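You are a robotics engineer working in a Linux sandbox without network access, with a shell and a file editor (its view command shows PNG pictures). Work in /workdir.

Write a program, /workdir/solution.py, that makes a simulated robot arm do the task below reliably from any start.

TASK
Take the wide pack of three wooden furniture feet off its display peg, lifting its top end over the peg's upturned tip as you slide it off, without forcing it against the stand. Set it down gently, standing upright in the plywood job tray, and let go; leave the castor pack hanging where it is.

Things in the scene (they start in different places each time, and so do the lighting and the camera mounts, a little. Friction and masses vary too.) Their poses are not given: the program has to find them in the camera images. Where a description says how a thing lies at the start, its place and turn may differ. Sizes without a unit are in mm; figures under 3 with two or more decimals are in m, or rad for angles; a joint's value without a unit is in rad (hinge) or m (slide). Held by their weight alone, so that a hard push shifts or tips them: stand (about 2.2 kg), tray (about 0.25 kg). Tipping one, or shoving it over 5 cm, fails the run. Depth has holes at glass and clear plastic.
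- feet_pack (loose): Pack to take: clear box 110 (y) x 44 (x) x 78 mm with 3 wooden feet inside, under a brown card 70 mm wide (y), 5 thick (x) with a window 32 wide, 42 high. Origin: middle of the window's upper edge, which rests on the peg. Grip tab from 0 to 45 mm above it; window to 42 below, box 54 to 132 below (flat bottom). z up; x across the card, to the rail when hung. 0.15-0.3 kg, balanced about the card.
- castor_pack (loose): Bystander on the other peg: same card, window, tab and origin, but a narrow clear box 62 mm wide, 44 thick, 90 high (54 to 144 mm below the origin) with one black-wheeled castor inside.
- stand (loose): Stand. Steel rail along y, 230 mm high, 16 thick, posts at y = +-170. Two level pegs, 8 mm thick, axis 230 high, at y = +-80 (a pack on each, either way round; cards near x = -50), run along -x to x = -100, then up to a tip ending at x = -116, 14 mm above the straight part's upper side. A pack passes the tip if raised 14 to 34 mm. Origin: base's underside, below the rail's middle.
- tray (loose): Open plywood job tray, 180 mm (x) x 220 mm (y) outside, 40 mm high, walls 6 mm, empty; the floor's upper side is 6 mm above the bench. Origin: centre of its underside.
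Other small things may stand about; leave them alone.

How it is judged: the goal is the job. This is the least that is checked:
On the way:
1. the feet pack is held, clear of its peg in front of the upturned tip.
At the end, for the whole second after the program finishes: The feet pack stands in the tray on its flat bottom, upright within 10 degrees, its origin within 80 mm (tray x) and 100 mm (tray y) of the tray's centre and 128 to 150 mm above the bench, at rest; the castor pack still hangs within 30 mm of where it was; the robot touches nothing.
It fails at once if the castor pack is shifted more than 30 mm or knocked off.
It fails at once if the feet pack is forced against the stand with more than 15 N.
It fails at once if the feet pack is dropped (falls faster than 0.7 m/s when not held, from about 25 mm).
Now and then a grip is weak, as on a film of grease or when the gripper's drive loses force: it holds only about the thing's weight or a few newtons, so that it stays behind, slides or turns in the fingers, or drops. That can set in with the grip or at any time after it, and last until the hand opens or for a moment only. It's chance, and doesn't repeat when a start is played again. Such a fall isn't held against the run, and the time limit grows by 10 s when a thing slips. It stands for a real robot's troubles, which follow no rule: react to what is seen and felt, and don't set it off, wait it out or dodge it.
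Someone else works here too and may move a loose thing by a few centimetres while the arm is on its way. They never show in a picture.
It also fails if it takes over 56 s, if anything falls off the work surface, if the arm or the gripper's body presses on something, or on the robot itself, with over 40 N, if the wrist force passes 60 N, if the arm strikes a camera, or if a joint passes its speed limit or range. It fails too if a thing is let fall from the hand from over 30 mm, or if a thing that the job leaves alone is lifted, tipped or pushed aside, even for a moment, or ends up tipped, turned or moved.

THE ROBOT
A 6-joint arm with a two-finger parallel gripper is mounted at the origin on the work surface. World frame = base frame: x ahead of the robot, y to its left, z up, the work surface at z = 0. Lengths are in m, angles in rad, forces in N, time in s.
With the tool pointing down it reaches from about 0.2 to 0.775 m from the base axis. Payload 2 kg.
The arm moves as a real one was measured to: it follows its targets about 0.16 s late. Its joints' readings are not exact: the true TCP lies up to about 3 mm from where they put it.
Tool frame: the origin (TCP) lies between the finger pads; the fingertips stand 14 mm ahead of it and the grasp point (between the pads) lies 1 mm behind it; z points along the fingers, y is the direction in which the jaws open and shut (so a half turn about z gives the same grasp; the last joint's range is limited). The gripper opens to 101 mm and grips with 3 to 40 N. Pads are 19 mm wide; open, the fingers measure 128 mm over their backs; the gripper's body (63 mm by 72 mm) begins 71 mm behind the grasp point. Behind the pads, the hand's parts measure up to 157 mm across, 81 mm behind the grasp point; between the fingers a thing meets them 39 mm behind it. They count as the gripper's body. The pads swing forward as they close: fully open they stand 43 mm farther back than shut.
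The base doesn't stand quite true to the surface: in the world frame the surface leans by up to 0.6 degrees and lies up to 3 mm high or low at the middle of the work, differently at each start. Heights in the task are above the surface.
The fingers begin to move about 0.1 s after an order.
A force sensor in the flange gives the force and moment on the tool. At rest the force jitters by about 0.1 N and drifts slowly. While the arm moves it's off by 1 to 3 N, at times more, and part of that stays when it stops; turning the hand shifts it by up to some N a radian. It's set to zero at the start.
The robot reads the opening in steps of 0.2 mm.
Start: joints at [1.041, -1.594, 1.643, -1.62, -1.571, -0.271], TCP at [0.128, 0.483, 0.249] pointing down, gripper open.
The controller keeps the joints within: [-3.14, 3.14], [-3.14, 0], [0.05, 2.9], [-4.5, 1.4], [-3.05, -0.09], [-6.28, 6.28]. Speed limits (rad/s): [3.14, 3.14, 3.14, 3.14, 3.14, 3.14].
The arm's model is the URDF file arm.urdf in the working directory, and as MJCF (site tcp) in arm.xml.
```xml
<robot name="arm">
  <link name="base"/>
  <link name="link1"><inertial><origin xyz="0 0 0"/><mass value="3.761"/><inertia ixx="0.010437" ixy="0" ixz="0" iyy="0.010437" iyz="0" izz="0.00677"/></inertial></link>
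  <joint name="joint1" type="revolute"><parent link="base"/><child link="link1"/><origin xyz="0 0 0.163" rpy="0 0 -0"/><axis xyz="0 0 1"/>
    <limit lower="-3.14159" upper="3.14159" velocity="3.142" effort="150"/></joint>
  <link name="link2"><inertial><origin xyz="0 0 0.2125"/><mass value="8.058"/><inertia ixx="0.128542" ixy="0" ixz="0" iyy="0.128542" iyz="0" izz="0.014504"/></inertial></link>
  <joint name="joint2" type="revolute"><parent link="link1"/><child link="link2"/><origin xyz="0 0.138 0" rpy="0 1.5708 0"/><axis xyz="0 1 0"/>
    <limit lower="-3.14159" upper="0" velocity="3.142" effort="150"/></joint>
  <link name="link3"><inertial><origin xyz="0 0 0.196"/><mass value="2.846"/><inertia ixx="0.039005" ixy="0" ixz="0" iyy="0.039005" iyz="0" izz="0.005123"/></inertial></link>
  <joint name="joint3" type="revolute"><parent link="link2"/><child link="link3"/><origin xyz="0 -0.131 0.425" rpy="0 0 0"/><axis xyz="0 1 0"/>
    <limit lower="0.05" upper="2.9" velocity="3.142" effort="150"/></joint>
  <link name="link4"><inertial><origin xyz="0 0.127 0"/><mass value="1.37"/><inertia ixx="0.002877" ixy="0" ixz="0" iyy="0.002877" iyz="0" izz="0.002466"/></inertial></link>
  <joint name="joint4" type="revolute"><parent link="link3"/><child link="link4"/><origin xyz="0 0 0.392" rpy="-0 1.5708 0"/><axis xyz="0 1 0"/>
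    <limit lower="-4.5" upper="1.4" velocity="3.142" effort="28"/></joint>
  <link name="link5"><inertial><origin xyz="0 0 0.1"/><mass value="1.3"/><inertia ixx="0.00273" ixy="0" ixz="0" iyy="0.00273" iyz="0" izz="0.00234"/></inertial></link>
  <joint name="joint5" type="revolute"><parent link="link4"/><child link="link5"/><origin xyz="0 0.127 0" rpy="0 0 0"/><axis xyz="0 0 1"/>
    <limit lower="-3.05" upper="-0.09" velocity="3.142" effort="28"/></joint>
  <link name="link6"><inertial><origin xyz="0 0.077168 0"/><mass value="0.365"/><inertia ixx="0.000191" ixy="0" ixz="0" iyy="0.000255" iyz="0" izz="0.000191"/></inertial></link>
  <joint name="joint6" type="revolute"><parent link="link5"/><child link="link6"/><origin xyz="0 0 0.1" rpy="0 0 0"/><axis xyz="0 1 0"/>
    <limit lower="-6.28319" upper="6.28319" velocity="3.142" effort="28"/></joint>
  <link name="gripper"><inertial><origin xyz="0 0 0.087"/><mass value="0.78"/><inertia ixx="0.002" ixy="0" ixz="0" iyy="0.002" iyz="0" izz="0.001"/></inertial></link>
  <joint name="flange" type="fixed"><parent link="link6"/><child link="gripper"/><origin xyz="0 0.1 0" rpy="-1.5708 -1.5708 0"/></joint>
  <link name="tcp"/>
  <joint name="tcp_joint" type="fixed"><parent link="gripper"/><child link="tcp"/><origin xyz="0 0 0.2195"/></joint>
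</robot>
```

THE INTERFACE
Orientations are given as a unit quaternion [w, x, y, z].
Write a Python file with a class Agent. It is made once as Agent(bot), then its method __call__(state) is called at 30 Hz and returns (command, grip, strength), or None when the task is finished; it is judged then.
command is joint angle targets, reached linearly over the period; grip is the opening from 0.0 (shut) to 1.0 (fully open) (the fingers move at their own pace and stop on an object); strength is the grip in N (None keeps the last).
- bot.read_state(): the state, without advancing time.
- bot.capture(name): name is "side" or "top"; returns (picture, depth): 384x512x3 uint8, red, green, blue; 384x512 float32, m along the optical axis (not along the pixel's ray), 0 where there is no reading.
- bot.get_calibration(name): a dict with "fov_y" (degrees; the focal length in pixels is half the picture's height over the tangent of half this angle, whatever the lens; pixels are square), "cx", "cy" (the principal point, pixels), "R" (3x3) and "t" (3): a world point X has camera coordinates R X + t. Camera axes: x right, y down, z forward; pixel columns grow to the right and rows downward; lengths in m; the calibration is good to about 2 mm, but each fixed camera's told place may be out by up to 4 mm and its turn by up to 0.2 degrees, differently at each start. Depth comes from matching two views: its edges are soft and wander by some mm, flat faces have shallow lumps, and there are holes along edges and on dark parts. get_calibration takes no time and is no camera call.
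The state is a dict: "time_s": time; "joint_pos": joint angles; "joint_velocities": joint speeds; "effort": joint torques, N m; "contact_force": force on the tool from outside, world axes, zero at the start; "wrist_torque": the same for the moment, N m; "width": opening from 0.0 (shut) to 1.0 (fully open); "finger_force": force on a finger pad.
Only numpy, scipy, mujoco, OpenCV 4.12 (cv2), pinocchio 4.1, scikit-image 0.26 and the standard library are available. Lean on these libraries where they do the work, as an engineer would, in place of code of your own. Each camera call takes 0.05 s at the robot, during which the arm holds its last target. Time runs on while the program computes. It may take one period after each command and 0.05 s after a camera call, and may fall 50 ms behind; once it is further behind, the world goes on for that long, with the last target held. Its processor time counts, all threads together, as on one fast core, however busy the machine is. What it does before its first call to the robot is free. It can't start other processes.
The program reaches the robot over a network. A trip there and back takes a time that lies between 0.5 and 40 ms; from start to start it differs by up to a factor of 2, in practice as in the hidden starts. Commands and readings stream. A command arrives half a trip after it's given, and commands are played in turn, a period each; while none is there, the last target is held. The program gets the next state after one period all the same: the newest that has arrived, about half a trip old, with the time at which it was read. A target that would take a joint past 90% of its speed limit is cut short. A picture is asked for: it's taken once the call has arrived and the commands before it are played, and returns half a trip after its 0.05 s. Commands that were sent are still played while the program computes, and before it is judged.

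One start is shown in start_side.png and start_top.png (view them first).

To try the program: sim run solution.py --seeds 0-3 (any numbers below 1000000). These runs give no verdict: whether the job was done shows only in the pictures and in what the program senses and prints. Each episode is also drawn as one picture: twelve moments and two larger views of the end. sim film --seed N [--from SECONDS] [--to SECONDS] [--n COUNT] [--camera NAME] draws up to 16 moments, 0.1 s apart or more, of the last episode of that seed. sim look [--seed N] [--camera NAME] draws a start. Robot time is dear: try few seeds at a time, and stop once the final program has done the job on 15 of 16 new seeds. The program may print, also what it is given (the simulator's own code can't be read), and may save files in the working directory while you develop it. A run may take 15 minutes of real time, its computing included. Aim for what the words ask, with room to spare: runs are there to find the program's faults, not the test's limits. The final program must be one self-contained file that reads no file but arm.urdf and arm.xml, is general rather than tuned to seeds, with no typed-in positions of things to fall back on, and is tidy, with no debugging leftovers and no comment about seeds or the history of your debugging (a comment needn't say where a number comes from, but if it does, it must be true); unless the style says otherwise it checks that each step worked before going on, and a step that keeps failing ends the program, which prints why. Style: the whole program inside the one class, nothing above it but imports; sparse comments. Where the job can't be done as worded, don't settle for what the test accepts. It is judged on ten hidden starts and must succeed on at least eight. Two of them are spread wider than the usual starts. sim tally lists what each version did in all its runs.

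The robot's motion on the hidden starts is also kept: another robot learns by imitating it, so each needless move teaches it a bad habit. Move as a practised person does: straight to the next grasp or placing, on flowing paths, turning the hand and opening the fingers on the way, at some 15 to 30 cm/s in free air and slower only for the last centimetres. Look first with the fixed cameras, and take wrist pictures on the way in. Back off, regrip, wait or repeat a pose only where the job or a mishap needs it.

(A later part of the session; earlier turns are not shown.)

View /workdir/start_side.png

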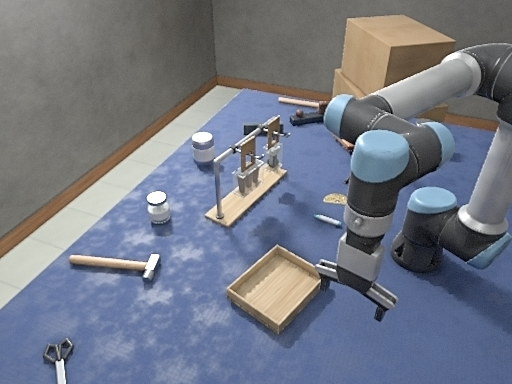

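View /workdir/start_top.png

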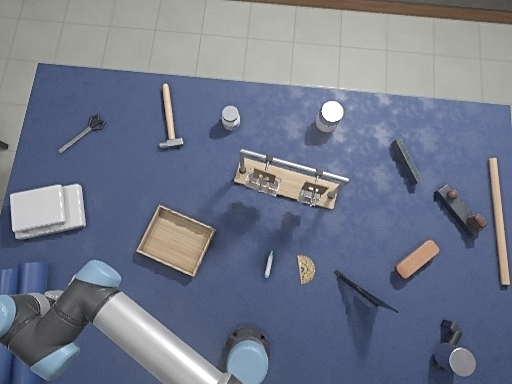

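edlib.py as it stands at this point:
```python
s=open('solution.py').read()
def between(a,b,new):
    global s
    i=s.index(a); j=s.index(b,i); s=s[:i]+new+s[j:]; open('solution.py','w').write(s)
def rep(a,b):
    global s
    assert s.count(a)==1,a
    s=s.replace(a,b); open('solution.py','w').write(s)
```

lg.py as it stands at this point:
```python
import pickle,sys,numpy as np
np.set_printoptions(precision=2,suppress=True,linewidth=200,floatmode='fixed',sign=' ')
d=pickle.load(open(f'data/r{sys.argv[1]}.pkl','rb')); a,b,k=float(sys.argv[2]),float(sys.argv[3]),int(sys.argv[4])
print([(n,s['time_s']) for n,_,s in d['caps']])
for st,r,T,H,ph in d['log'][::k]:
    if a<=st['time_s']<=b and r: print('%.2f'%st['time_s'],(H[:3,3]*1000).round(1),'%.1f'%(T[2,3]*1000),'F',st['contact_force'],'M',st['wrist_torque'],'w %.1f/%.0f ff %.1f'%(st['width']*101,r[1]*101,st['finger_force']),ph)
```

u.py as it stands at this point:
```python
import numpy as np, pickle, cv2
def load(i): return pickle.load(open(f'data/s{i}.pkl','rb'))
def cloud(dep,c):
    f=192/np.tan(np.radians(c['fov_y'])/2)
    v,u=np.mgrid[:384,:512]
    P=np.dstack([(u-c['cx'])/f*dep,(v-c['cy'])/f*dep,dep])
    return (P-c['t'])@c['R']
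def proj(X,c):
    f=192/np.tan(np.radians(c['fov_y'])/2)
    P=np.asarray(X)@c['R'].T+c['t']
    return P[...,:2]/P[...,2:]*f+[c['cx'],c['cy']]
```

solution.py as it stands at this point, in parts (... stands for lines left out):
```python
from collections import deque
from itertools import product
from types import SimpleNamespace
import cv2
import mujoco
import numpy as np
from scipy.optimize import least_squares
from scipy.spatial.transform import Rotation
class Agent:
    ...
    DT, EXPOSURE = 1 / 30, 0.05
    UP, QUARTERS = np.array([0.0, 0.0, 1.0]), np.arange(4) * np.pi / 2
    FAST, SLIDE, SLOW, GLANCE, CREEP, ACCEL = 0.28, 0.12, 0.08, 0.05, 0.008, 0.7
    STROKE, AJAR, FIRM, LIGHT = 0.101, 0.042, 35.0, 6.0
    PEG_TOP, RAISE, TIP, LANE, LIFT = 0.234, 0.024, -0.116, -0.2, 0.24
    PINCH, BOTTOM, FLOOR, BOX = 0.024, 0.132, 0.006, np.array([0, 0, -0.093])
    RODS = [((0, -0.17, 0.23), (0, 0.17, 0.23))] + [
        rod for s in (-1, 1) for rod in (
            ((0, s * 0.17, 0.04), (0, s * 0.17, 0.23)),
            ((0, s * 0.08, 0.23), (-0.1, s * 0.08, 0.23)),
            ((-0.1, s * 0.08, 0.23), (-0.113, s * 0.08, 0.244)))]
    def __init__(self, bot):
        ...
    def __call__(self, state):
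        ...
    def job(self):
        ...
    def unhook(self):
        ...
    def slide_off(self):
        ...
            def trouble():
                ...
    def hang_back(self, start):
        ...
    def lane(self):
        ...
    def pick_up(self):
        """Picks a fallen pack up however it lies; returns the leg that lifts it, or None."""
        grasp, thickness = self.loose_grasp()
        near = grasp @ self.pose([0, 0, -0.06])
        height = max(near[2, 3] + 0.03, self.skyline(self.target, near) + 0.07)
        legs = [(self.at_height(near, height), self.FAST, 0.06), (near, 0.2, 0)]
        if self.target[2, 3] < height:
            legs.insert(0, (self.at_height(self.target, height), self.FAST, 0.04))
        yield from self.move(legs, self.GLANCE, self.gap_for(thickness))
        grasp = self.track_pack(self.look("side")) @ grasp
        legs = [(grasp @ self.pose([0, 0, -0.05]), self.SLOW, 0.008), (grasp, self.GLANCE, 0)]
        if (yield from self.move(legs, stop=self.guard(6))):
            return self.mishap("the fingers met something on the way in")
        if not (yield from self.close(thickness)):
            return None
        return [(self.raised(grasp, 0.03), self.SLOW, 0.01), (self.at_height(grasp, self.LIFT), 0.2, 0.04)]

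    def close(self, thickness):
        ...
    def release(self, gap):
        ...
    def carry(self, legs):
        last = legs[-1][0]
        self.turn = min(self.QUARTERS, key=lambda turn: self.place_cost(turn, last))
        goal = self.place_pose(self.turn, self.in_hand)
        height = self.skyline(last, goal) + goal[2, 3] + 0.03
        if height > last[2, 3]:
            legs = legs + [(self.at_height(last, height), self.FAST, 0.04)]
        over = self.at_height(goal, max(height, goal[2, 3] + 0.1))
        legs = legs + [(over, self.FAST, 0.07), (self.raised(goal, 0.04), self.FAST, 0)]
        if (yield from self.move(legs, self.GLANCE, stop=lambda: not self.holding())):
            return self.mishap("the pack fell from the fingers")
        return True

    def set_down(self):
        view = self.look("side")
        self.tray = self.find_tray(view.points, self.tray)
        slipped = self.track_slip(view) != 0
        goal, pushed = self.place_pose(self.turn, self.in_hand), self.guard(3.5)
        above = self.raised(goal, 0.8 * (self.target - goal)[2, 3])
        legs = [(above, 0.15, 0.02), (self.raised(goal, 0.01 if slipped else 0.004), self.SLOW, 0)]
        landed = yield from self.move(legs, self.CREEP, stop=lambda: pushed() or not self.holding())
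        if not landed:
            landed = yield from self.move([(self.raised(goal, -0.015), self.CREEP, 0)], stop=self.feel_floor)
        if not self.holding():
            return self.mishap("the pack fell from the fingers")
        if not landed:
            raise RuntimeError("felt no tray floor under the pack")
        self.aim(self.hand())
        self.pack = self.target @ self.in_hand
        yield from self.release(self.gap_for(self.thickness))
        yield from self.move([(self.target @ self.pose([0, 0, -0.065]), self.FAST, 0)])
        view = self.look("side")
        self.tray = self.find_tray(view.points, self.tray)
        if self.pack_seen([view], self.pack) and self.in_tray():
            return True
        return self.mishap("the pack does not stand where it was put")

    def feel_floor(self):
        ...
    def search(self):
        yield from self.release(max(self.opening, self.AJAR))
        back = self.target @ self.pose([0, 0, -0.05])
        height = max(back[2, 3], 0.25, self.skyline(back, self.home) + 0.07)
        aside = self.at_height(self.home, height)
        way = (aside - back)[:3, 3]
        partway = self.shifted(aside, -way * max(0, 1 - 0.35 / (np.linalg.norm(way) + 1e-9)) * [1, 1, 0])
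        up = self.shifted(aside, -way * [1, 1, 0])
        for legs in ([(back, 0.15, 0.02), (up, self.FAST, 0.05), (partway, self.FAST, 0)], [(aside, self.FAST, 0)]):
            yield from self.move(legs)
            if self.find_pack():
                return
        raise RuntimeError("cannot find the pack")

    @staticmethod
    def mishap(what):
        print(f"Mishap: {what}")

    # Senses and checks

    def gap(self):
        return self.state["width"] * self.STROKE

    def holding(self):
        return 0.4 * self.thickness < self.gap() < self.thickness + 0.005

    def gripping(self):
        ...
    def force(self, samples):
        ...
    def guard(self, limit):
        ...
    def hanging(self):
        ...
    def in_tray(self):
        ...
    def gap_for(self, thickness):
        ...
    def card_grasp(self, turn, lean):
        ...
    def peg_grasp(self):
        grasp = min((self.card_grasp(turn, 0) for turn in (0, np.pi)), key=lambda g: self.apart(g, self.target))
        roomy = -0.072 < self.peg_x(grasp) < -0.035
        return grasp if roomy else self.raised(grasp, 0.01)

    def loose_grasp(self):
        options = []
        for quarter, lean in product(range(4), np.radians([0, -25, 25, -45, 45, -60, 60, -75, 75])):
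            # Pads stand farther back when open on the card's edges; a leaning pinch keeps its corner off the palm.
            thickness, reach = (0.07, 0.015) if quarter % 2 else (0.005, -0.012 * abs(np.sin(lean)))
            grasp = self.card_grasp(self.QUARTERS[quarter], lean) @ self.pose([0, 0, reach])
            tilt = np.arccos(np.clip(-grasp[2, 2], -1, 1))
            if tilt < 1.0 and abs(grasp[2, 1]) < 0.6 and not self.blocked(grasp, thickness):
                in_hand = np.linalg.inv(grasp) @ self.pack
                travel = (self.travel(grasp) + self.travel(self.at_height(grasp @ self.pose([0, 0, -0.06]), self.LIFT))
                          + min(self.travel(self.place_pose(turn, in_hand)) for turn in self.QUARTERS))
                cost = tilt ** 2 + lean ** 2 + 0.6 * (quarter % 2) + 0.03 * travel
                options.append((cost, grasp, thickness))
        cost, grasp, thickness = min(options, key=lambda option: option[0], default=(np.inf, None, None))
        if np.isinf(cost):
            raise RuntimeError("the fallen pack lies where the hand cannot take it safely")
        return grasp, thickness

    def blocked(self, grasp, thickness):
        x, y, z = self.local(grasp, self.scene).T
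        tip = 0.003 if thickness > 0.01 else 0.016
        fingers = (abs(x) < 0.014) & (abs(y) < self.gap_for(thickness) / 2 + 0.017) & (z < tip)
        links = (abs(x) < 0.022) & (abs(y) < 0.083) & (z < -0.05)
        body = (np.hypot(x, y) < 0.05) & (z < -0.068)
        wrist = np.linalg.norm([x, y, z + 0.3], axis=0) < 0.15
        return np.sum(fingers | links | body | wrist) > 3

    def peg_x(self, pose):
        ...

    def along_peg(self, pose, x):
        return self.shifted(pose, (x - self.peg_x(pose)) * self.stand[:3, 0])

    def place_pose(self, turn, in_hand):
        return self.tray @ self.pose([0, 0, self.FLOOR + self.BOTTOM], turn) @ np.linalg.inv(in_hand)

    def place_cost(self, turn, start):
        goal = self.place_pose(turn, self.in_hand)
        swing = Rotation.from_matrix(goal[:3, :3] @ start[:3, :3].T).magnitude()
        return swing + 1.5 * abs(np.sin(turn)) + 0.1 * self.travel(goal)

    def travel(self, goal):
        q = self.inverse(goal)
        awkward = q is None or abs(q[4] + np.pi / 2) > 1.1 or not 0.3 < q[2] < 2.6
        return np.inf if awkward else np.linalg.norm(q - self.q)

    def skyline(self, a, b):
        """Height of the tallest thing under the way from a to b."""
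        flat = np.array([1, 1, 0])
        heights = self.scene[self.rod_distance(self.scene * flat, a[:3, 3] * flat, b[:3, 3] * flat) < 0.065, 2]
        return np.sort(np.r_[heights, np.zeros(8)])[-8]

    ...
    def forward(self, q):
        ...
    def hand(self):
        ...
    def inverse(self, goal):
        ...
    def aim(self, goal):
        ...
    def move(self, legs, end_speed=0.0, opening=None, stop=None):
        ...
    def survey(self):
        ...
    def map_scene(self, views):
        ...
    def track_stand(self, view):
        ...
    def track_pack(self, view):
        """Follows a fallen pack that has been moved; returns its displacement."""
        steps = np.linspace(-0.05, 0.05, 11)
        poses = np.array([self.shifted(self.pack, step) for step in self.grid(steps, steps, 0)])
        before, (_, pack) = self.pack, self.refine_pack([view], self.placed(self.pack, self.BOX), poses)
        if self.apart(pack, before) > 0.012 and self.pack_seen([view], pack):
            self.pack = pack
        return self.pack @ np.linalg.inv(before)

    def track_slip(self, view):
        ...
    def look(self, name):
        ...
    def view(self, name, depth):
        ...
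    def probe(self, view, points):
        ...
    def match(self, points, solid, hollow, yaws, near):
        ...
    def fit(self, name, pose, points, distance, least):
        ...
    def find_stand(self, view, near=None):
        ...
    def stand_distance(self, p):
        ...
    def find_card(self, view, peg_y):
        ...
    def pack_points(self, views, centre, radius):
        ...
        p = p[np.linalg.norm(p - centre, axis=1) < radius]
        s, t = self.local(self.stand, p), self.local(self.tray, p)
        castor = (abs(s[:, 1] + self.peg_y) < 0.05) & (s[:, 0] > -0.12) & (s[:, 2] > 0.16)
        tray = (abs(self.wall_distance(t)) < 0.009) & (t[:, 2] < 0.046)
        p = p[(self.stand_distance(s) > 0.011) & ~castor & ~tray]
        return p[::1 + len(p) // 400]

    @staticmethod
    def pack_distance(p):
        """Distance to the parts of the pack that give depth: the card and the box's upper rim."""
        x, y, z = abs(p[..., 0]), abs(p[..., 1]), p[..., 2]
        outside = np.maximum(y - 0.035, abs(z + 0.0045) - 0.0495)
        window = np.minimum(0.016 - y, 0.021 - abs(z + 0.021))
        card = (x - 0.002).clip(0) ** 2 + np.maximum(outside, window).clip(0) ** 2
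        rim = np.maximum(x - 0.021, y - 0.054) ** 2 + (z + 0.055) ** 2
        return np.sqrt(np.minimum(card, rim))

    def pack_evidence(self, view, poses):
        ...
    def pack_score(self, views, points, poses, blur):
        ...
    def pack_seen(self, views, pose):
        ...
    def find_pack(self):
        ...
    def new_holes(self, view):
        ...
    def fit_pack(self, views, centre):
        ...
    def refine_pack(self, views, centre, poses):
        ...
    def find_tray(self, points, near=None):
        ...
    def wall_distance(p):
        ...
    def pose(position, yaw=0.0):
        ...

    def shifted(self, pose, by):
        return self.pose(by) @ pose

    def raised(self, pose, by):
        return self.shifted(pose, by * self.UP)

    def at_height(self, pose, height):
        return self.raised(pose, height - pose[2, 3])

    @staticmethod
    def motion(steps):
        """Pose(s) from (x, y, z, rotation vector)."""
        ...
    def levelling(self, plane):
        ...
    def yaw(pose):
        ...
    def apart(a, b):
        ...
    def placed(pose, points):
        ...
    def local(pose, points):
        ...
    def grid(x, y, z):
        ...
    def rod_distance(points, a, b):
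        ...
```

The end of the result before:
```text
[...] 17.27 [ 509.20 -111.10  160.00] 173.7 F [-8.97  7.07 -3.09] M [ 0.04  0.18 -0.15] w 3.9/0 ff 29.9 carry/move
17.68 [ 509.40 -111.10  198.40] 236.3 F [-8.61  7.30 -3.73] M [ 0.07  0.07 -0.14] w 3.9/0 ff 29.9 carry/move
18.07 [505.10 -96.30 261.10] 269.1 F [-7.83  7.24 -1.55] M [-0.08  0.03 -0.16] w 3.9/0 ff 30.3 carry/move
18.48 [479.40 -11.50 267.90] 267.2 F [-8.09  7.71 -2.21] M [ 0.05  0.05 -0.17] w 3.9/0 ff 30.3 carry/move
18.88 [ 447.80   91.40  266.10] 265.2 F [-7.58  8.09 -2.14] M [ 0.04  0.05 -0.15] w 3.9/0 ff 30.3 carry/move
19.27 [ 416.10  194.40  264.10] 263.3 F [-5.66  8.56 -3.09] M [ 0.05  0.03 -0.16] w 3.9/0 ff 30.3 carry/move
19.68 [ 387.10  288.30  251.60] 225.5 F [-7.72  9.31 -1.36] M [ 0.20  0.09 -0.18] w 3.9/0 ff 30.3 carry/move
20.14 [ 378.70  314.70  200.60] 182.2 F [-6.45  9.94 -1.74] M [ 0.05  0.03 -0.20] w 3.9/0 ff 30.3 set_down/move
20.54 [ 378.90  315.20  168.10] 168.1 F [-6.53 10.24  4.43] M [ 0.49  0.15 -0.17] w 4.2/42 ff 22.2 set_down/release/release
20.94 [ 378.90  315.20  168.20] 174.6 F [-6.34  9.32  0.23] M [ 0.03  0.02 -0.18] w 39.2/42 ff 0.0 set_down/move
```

```bash
cd /workdir; python - <<'E'
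from edlib import *
between('''            if tilt < 1.0''','    def blocked','''            if tilt > 1.0 or abs(grasp[2, 1]) > 0.6 or self.blocked(grasp, thickness):
                continue
            in_hand, hover = np.linalg.inv(grasp) @ self.pack, self.at_height(self.backed(grasp, 0.06), self.LIFT)
            if self.reachable(grasp) and self.reachable(hover) and self.place_turns(in_hand):
                cost = tilt ** 2 + lean ** 2 + 0.6 * (quarter % 2) + 0.1 * self.swing(grasp, self.target)
                options.append((cost, grasp, thickness))
        if not options:
            raise RuntimeError("the fallen pack lies where the hand cannot take it safely")
        return min(options, key=lambda option: option[0])[1:]

''')
between('    def place_cost','    def skyline','''    def place_turns(self, in_hand):
        """Reachable turns of the pack in the tray; along its length if possible, which leaves most room."""
        turns = [turn for turn in self.QUARTERS if self.reachable(self.place_pose(turn, in_hand))]
        return [turn for turn in turns if turn in self.QUARTERS[::2]] or turns

    def reachable(self, goal):
        q = self.inverse(goal)
        return q is not None and abs(q[4] + np.pi / 2) < 1.1 and 0.3 < q[2] < 2.75

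''')
rep('''        last = legs[-1][0]
        self.turn = min(self.QUARTERS, key=lambda turn: self.place_cost(turn, last))
''','''        last, turns = legs[-1][0], self.place_turns(self.in_hand)
        if not turns:
            raise RuntimeError("the tray is out of reach")
        self.turn = min(turns, key=lambda turn: self.swing(self.place_pose(turn, self.in_hand), last))
''')
rep("key=lambda g: self.apart(g, self.target)","key=lambda g: self.swing(g, self.target)")
rep("grasp @ self.pose([0, 0, -0.06])","self.backed(grasp, 0.06)")
rep("grasp @ self.pose([0, 0, -0.05])","self.backed(grasp, 0.05)")
rep("self.target @ self.pose([0, 0, -0.065])","self.backed(self.target, 0.065)")
rep("self.target @ self.pose([0, 0, -0.05])","self.backed(self.target, 0.05)")
rep('''    def at_height(''','''    def backed(self, hand, by):
        return self.shifted(hand, -by * hand[:3, 2])

    def at_height(''')
rep('''    @staticmethod
    def apart(''','''    @staticmethod
    def swing(a, b):
        return Rotation.from_matrix(a[:3, :3] @ b[:3, :3].T).magnitude()

    @staticmethod
    def apart(''')
rep("self.apart(pack, before) > 0.012","np.linalg.norm((pack - before)[:2, 3]) > 0.009")
rep('''        slipped = self.track_slip(view) != 0
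''','''        sure = self.track_slip(view) == 0 and self.hanging()
''')
rep("0.01 if slipped else 0.004","0.004 if sure else 0.011")
E
sed -i '$d' tamper.py; echo "PLAN={'83456':('carry',2.35,.5,15),'42149':('slide_off',0.8,.3,12),'03550':('carry',2.2,.5,15),'74966':('slide_off',0.25,.25,8),'45106':('carry',1.55,.5,15),'45998':('carry',1.2,.07,6)}" >> tamper.py
cat solution.py hook.py tamper.py > devt.py; sim run devt.py --seeds 2-7
```

```text
seed 2: ran (30.58 s, 0.43 s of it while the program computed)
  peaks (forces smoothed over 0.04 s; joint_speed as a share of its limit): {'wrist_N': 3.02, 'joint_speed': 0.78}; upsets: ['tray was moved 19 mm at 14.7 s']
  printed:
    Mishap 8.75 the pack fell from the fingers
    release 8.75 dz 0.0750
    find True [[0.768, 0.407, 0.494], [0.586, 0.468, 0.092]]
    grasp 0.07 [[0.463, -0.886, 0.011], [-0.001, -0.012, -1.0], [0.605, 0.477, 0.089]]
    moved [0. 0. 0.]
    Mishap 17.15 no firm grip on the card
    release 17.15 dz -0.0731
    find True [[0.876, 0.438, 0.202], [0.6, 0.474, 0.052]]
    grasp 0.07 [[0.446, -0.895, 0.006], [-0.05, -0.032, -0.998], [0.621, 0.484, 0.042]]
    moved [0. 0. 0.]
    release 28.37 dz 0.0049
    log 83456 t 29.2
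seed 3: ran (17.65 s, 0.11 s of it while the program computed)
  peaks (forces smoothed over 0.04 s; joint_speed as a share of its limit): {'wrist_N': 6.0, 'joint_speed': 0.28}; upsets: ['tray was moved 25 mm at 13.6 s']
  printed:
    Mishap 5.73 the pack slipped or caught on the peg
    sag 0.024 at 8.24
    Mishap 8.24 the pack slipped or caught on the peg
    release 15.38 dz 0.0012
    log 42149 t 16.275
seed 4: ran (23.08 s, 0.23 s of it while the program computed)
  peaks (forces smoothed over 0.04 s; joint_speed as a share of its limit): {'wrist_N': 2.9, 'joint_speed': 0.77}
  printed:
    Mishap 8.86 the pack fell from the fingers
    release 8.86 dz 0.1023
    find True [[0.965, 0.186, 0.184], [0.613, 0.394, 0.048]]
    grasp 0.07 [[0.192, -0.981, -0.017], [-0.079, 0.001, -0.997], [0.635, 0.398, 0.038]]
    moved [0. 0. 0.]
    release 20.91 dz 0.0027
    log 03550 t 21.7083
seed 5: ran (13.46 s, 0.11 s of it while the program computed)
  peaks (forces smoothed over 0.04 s; joint_speed as a share of its limit): {'wrist_N': 4.07, 'joint_speed': 0.24}
  printed:
    Mishap 5.10 the pack slipped or caught on the peg
    sag 0.022 at 5.20
    release 11.17 dz 0.0005
    log 74966 t 12.0667
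seed 6: ran (21.28 s, 0.24 s of it while the program computed)
  peaks (forces smoothed over 0.04 s; joint_speed as a share of its limit): {'wrist_N': 5.14, 'joint_speed': 0.73}
  printed:
    Mishap 7.68 the pack fell from the fingers
    release 7.68 dz 0.1050
    find True [[0.419, 0.903, 0.095], [0.516, 0.498, 0.072]]
    grasp 0.005 [[0.907, -0.42, -0.012], [-0.08, -0.145, -0.986], [0.527, 0.521, 0.085]]
    moved [0. 0. 0.]
    release 18.99 dz 0.0009
    log 45106 t 19.8917
seed 7: ran (13.25 s, 0.1 s of it while the program computed)
  peaks (forces smoothed over 0.04 s; joint_speed as a share of its limit): {'wrist_N': 5.07, 'joint_speed': 0.27}
  printed:
    sag 0.028 at 9.32
    release 10.97 dz 0.0005
    log 45998 t 11.8667
seed 2 drawn, picture: /workdir/pics/film_28_2.png
seed 3 drawn, picture: /workdir/pics/film_28_3.png
seed 4 drawn, picture: /workdir/pics/film_28_4.png
seed 5 drawn, picture: /workdir/pics/film_28_5.png
seed 6 drawn, picture: /workdir/pics/film_28_6.png
seed 7 drawn, picture: /workdir/pics/film_28_7.png
6 run
```

View /workdir/pics/film_28_4.png

```bash
cd /workdir; python lg.py 42149 5.5 11.5 4 | cut -c1-130; python - <<'E'
from u import *
for t in ('83456','03550','45106'):
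    d=pickle.load(open(f'data/r{t}.pkl','rb'))
    l=max(d['log'],key=lambda l:abs(l[0]['joint_velocities']).max()); print(t,l[0]['time_s'],l[4],l[0]['joint_velocities'].round(2),l[0]['joint_pos'].round(2),[(n,s['time_s']) for n,_,s in d['caps']][4:])
E
```

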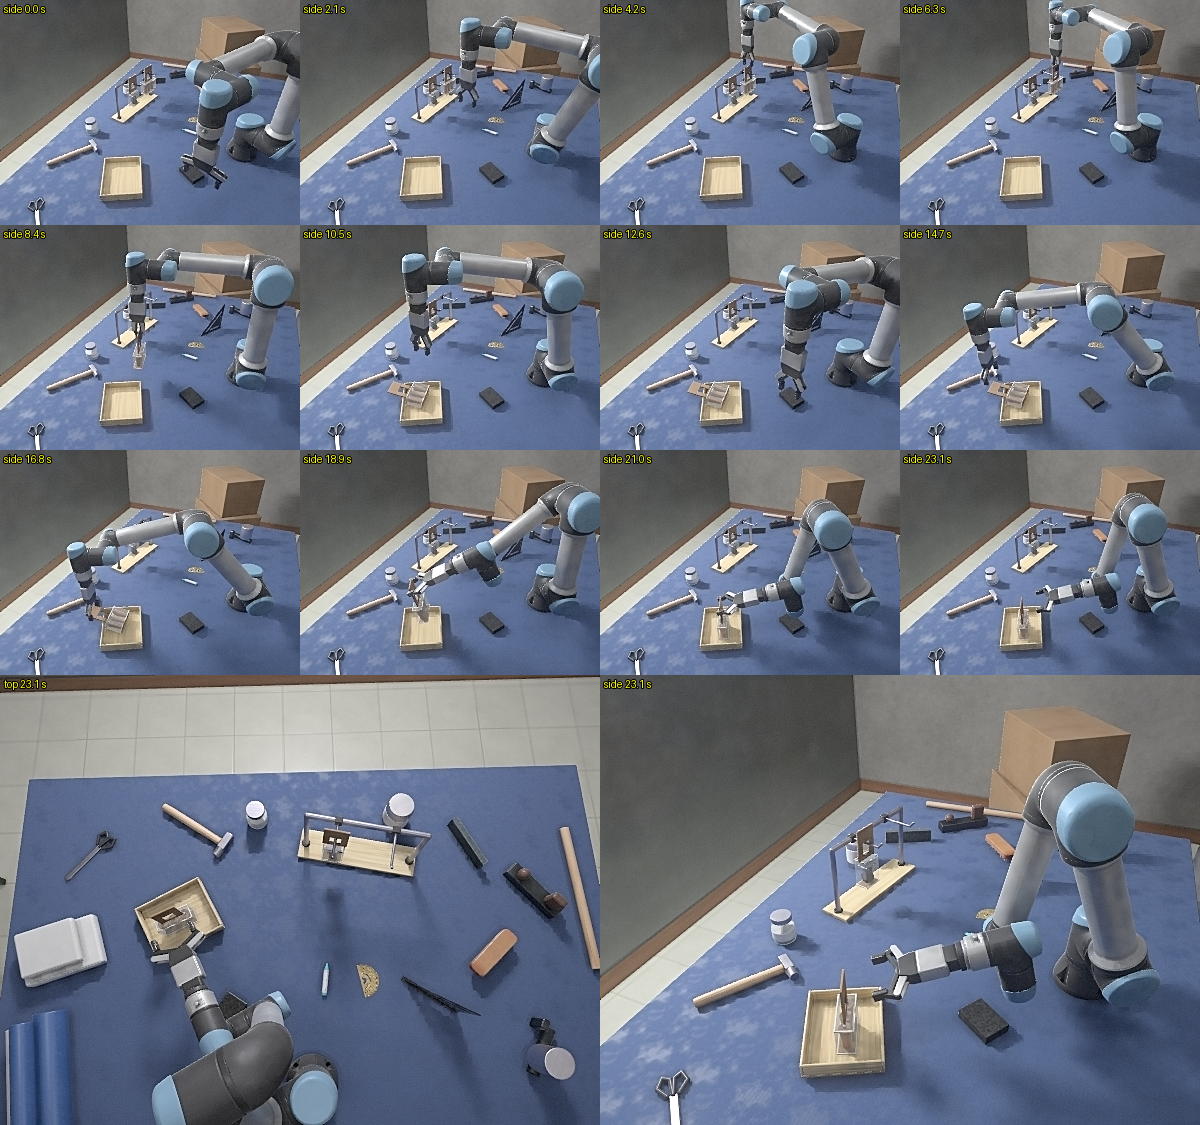

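```text
[('top', 0.0583), ('side', 0.125), ('side', 3.6), ('side', 5.4333), ('side', 6.6417), ('side', 8.3083), ('side', 8.7417), ('side',
5.57 [ 507.90 -168.40  281.70] 282.0 F [ 0.61  0.29 -2.79] M [ 0.01 -0.08 -0.00] w 3.9/0 ff 30.2 unhook/slide_off/move
5.70 [ 497.60 -168.90  281.70] 282.0 F [-0.07  0.73 -2.54] M [ 0.01 -0.04  0.00] w 3.9/0 ff 30.2 unhook/slide_off/move
5.83 [ 483.90 -169.50  282.00] 282.4 F [-1.08 -0.20 -0.73] M [-0.01  0.19 -0.01] w 11.9/0 ff 0.0 unhook/slide_off/hang_back/move
5.97 [ 480.90 -169.50  282.50] 283.1 F [-1.04  0.48 -0.72] M [-0.00  0.14 -0.00] w 11.9/0 ff 0.0 unhook/slide_off/hang_back/move
6.10 [ 488.40 -169.30  283.00] 283.8 F [-2.50 -0.28  1.83] M [-0.05  0.67  0.01] w 3.3/0 ff 17.0 unhook/slide_off/hang_back/move
6.23 [ 498.40 -168.90  283.50] 284.0 F [-2.00 -0.24 -0.65] M [-0.01  0.30  0.02] w 1.8/42 ff 29.6 unhook/release/release
6.37 [ 505.30 -168.60  283.70] 284.0 F [-0.25  0.38 -2.84] M [ 0.02 -0.14  0.02] w 3.5/42 ff 13.1 unhook/release/release
6.50 [ 507.20 -168.50  283.90] 284.0 F [-0.72  0.40 -0.26] M [ 0.00  0.03 -0.00] w 19.6/42 ff 0.0 unhook/release/release
6.71 [ 507.60 -168.50  284.00] 280.5 F [-0.71  0.25 -0.23] M [ 0.01  0.04  0.01] w 42.0/42 ff 0.0 unhook/move
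6.84 [ 507.60 -168.50  282.10] 269.5 F [-1.00  0.29 -0.14] M [ 0.01  0.03  0.01] w 42.0/42 ff 0.0 unhook/move
6.97 [ 507.70 -168.50  274.20] 259.6 F [-0.49  0.21 -0.19] M [-0.00  0.03  0.02] w 42.0/42 ff 0.0 unhook/move
7.11 [ 507.60 -168.50  264.40] 258.0 F [-0.30 -0.07 -0.82] M [-0.00  0.03  0.01] w 42.0/24 ff 0.0 unhook/close
7.24 [ 507.60 -168.50  259.40] 258.0 F [ 0.17  0.04 -0.83] M [-0.00  0.04  0.01] w 37.0/16 ff 0.0 unhook/close
7.38 [ 507.60 -168.50  258.20] 258.0 F [-0.83 -0.10 -0.25] M [ 0.01  0.03 -0.01] w 20.0/8 ff 0.0 unhook/close
7.51 [ 507.60 -168.50  258.10] 258.0 F [-0.76 -0.14 -0.77] M [-0.01  0.05  0.01] w 9.0/0 ff 0.0 unhook/close
7.64 [ 507.70 -168.50  258.20] 258.0 F [ 0.14 -0.06  0.53] M [ 0.00 -0.27 -0.01] w 4.2/0 ff 24.1 unhook/close
7.78 [ 507.60 -168.50  258.20] 264.3 F [-0.61 -0.36  0.11] M [-0.04  0.03  0.02] w 3.9/0 ff 30.7 unhook/slide_off/move
7.91 [ 507.40 -168.40  261.20] 275.1 F [-0.60 -0.18 -2.56] M [-0.01  0.03  0.00] w 4.2/0 ff 19.7 unhook/slide_off/move
8.04 [ 507.30 -168.50  270.00] 281.8 F [-0.02  0.14 -1.92] M [ 0.01 -0.11  0.01] w 4.0/0 ff 17.7 unhook/slide_off/move
8.18 [ 503.50 -168.70  278.20] 282.0 F [ 0.62 -0.40 -2.08] M [ 0.01 -0.18 -0.01] w 3.7/0 ff 17.8 unhook/slide_off/move
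8.38 [ 491.00 -169.10  281.60] 282.3 F [-0.85 -0.10 -2.99] M [-0.01  0.15 -0.01] w 2.2/0 ff 30.4 unhook/slide_off/hang_back/move
8.51 [ 490.10 -169.10  282.00] 283.4 F [-1.15 -0.29 -3.40] M [-0.01  0.23  0.02] w 2.2/0 ff 30.4 unhook/slide_off/hang_back/move
8.64 [ 497.10 -168.90  282.80] 284.0 F [-0.93  0.38 -3.09] M [-0.00  0.03  0.00] w 2.2/0 ff 30.4 unhook/slide_off/hang_back/move
8.84 [ 506.20 -168.50  283.60] 281.2 F [-0.65  0.28 -3.08] M [ 0.01 -0.05  0.00] w 4.4/0 ff 7.5 unhook/slide_off/hang_back/move
8.97 [ 507.30 -168.40  282.10] 277.9 F [-0.28  0.13 -2.68] M [-0.01  0.05 -0.00] w 4.4/0 ff 7.5 unhook/slide_off/hang_back/move
9.11 [ 507.50 -168.50  280.10] 281.5 F [-0.77  0.51  0.58] M [-0.02  0.08 -0.00] w 4.4/42 ff 8.3 unhook/release/release
9.24 [ 507.40 -168.50  281.10] 281.5 F [-0.95  0.06 -0.31] M [ 0.01  0.04  0.01] w 17.8/42 ff 0.0 unhook/release/release
9.44 [ 507.40 -168.50  281.50] 278.0 F [-0.84  0.12 -0.52] M [ 0.00  0.04  0.02] w 41.6/42 ff 0.0 unhook/move
9.57 [ 507.50 -168.50  279.60] 266.9 F [-0.55 -0.02  0.31] M [-0.01  0.03  0.01] w 42.0/42 ff 0.0 unhook/move
9.71 [ 507.60 -168.50  271.70] 258.4 F [-0.84 -0.29  0.17] M [ 0.00  0.04  0.01] w 42.0/42 ff 0.0 unhook/move
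9.84 [ 507.60 -168.50  262.50] 258.0 F [-0.57 -0.05 -0.85] M [ 0.00  0.04  0.02] w 42.0/22 ff 0.0 unhook/close
9.97 [ 507.50 -168.50  258.90] 258.0 F [-0.65  0.16 -0.50] M [ 0.00  0.03  0.01] w 32.8/14 ff 0.0 unhook/close
10.11 [ 507.60 -168.50  258.20] 258.0 F [-0.46  0.40 -0.43] M [ 0.00  0.03  0.00] w 15.8/6 ff 0.0 unhook/close
10.24 [ 507.60 -168.50  258.00] 258.0 F [-0.23  0.05 -0.13] M [ 0.00  0.03  0.01] w 7.0/0 ff 0.0 unhook/close
10.38 [ 507.60 -168.50  258.10] 258.0 F [-0.91  0.03  1.17] M [ 0.03  0.14  0.01] w 4.2/0 ff 23.6 unhook/close
10.51 [ 507.60 -168.50  258.20] 264.3 F [-0.74  0.14  0.58] M [ 0.00  0.08  0.01] w 3.9/0 ff 30.7 unhook/slide_off/move
10.64 [ 507.40 -168.40  261.10] 275.1 F [-0.84 -0.05 -4.00] M [-0.00  0.05  0.01] w 3.9/0 ff 30.2 unhook/slide_off/move
10.78 [ 507.30 -168.50  269.80] 281.8 F [-0.44  0.25 -3.65] M [ 0.00 -0.03  0.00] w 3.9/0 ff 30.2 unhook/slide_off/move
10.91 [ 503.50 -168.70  278.10] 282.0 F [ 0.04  0.05 -2.34] M [ 0.01 -0.06  0.00] w 3.9/0 ff 30.2 unhook/slide_off/move
11.11 [ 491.00 -169.10  281.50] 282.0 F [-0.54  0.04 -2.97] M [-0.00  0.09  0.00] w 3.9/0 ff 30.2 unhook/slide_off/move
11.24 [ 483.70 -169.40  281.70] 282.0 F [-0.22  0.38 -3.10] M [ 0.01 -0.08  0.00] w 3.9/0 ff 30.2 unhook/slide_off/move
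11.38 [ 470.90 -170.00  281.80] 282.0 F [ 0.13  0.53 -2.72] M [ 0.00 -0.00 -0.00] w 3.9/0 ff 30.2 unhook/slide_off/move
83456 26.55 carry/move [-0.    0.11  1.12 -2.45 -0.02 -0.03] [ 0.49 -1.48  2.13 -3.19 -1.6   0.02] [('top', 11.9333), ('side', 12.0083), ('side', 14.4833), ('top', 20.2333), ('side', 20.3083), ('side', 22.45), ('side', 27.0667), ('side', 29.275)]
03550 18.8333 carry/move [ 0.1   0.2   1.02 -2.43 -0.01 -0.19] [ 0.46 -1.5   2.16 -3.2  -1.58  0.06] [('top', 11.9917), ('side', 12.0583), ('side', 14.7333), ('side', 19.3417), ('side', 21.775)]
45106 16.7417 carry/move [-0.54  0.26  1.03 -2.28  1.    0.42] [ 0.18 -1.58  2.23 -3.01 -0.8  -0.59] [('top', 10.4667), ('side', 10.5417), ('side', 12.7417), ('side', 17.1917), ('side', 19.975)]
```

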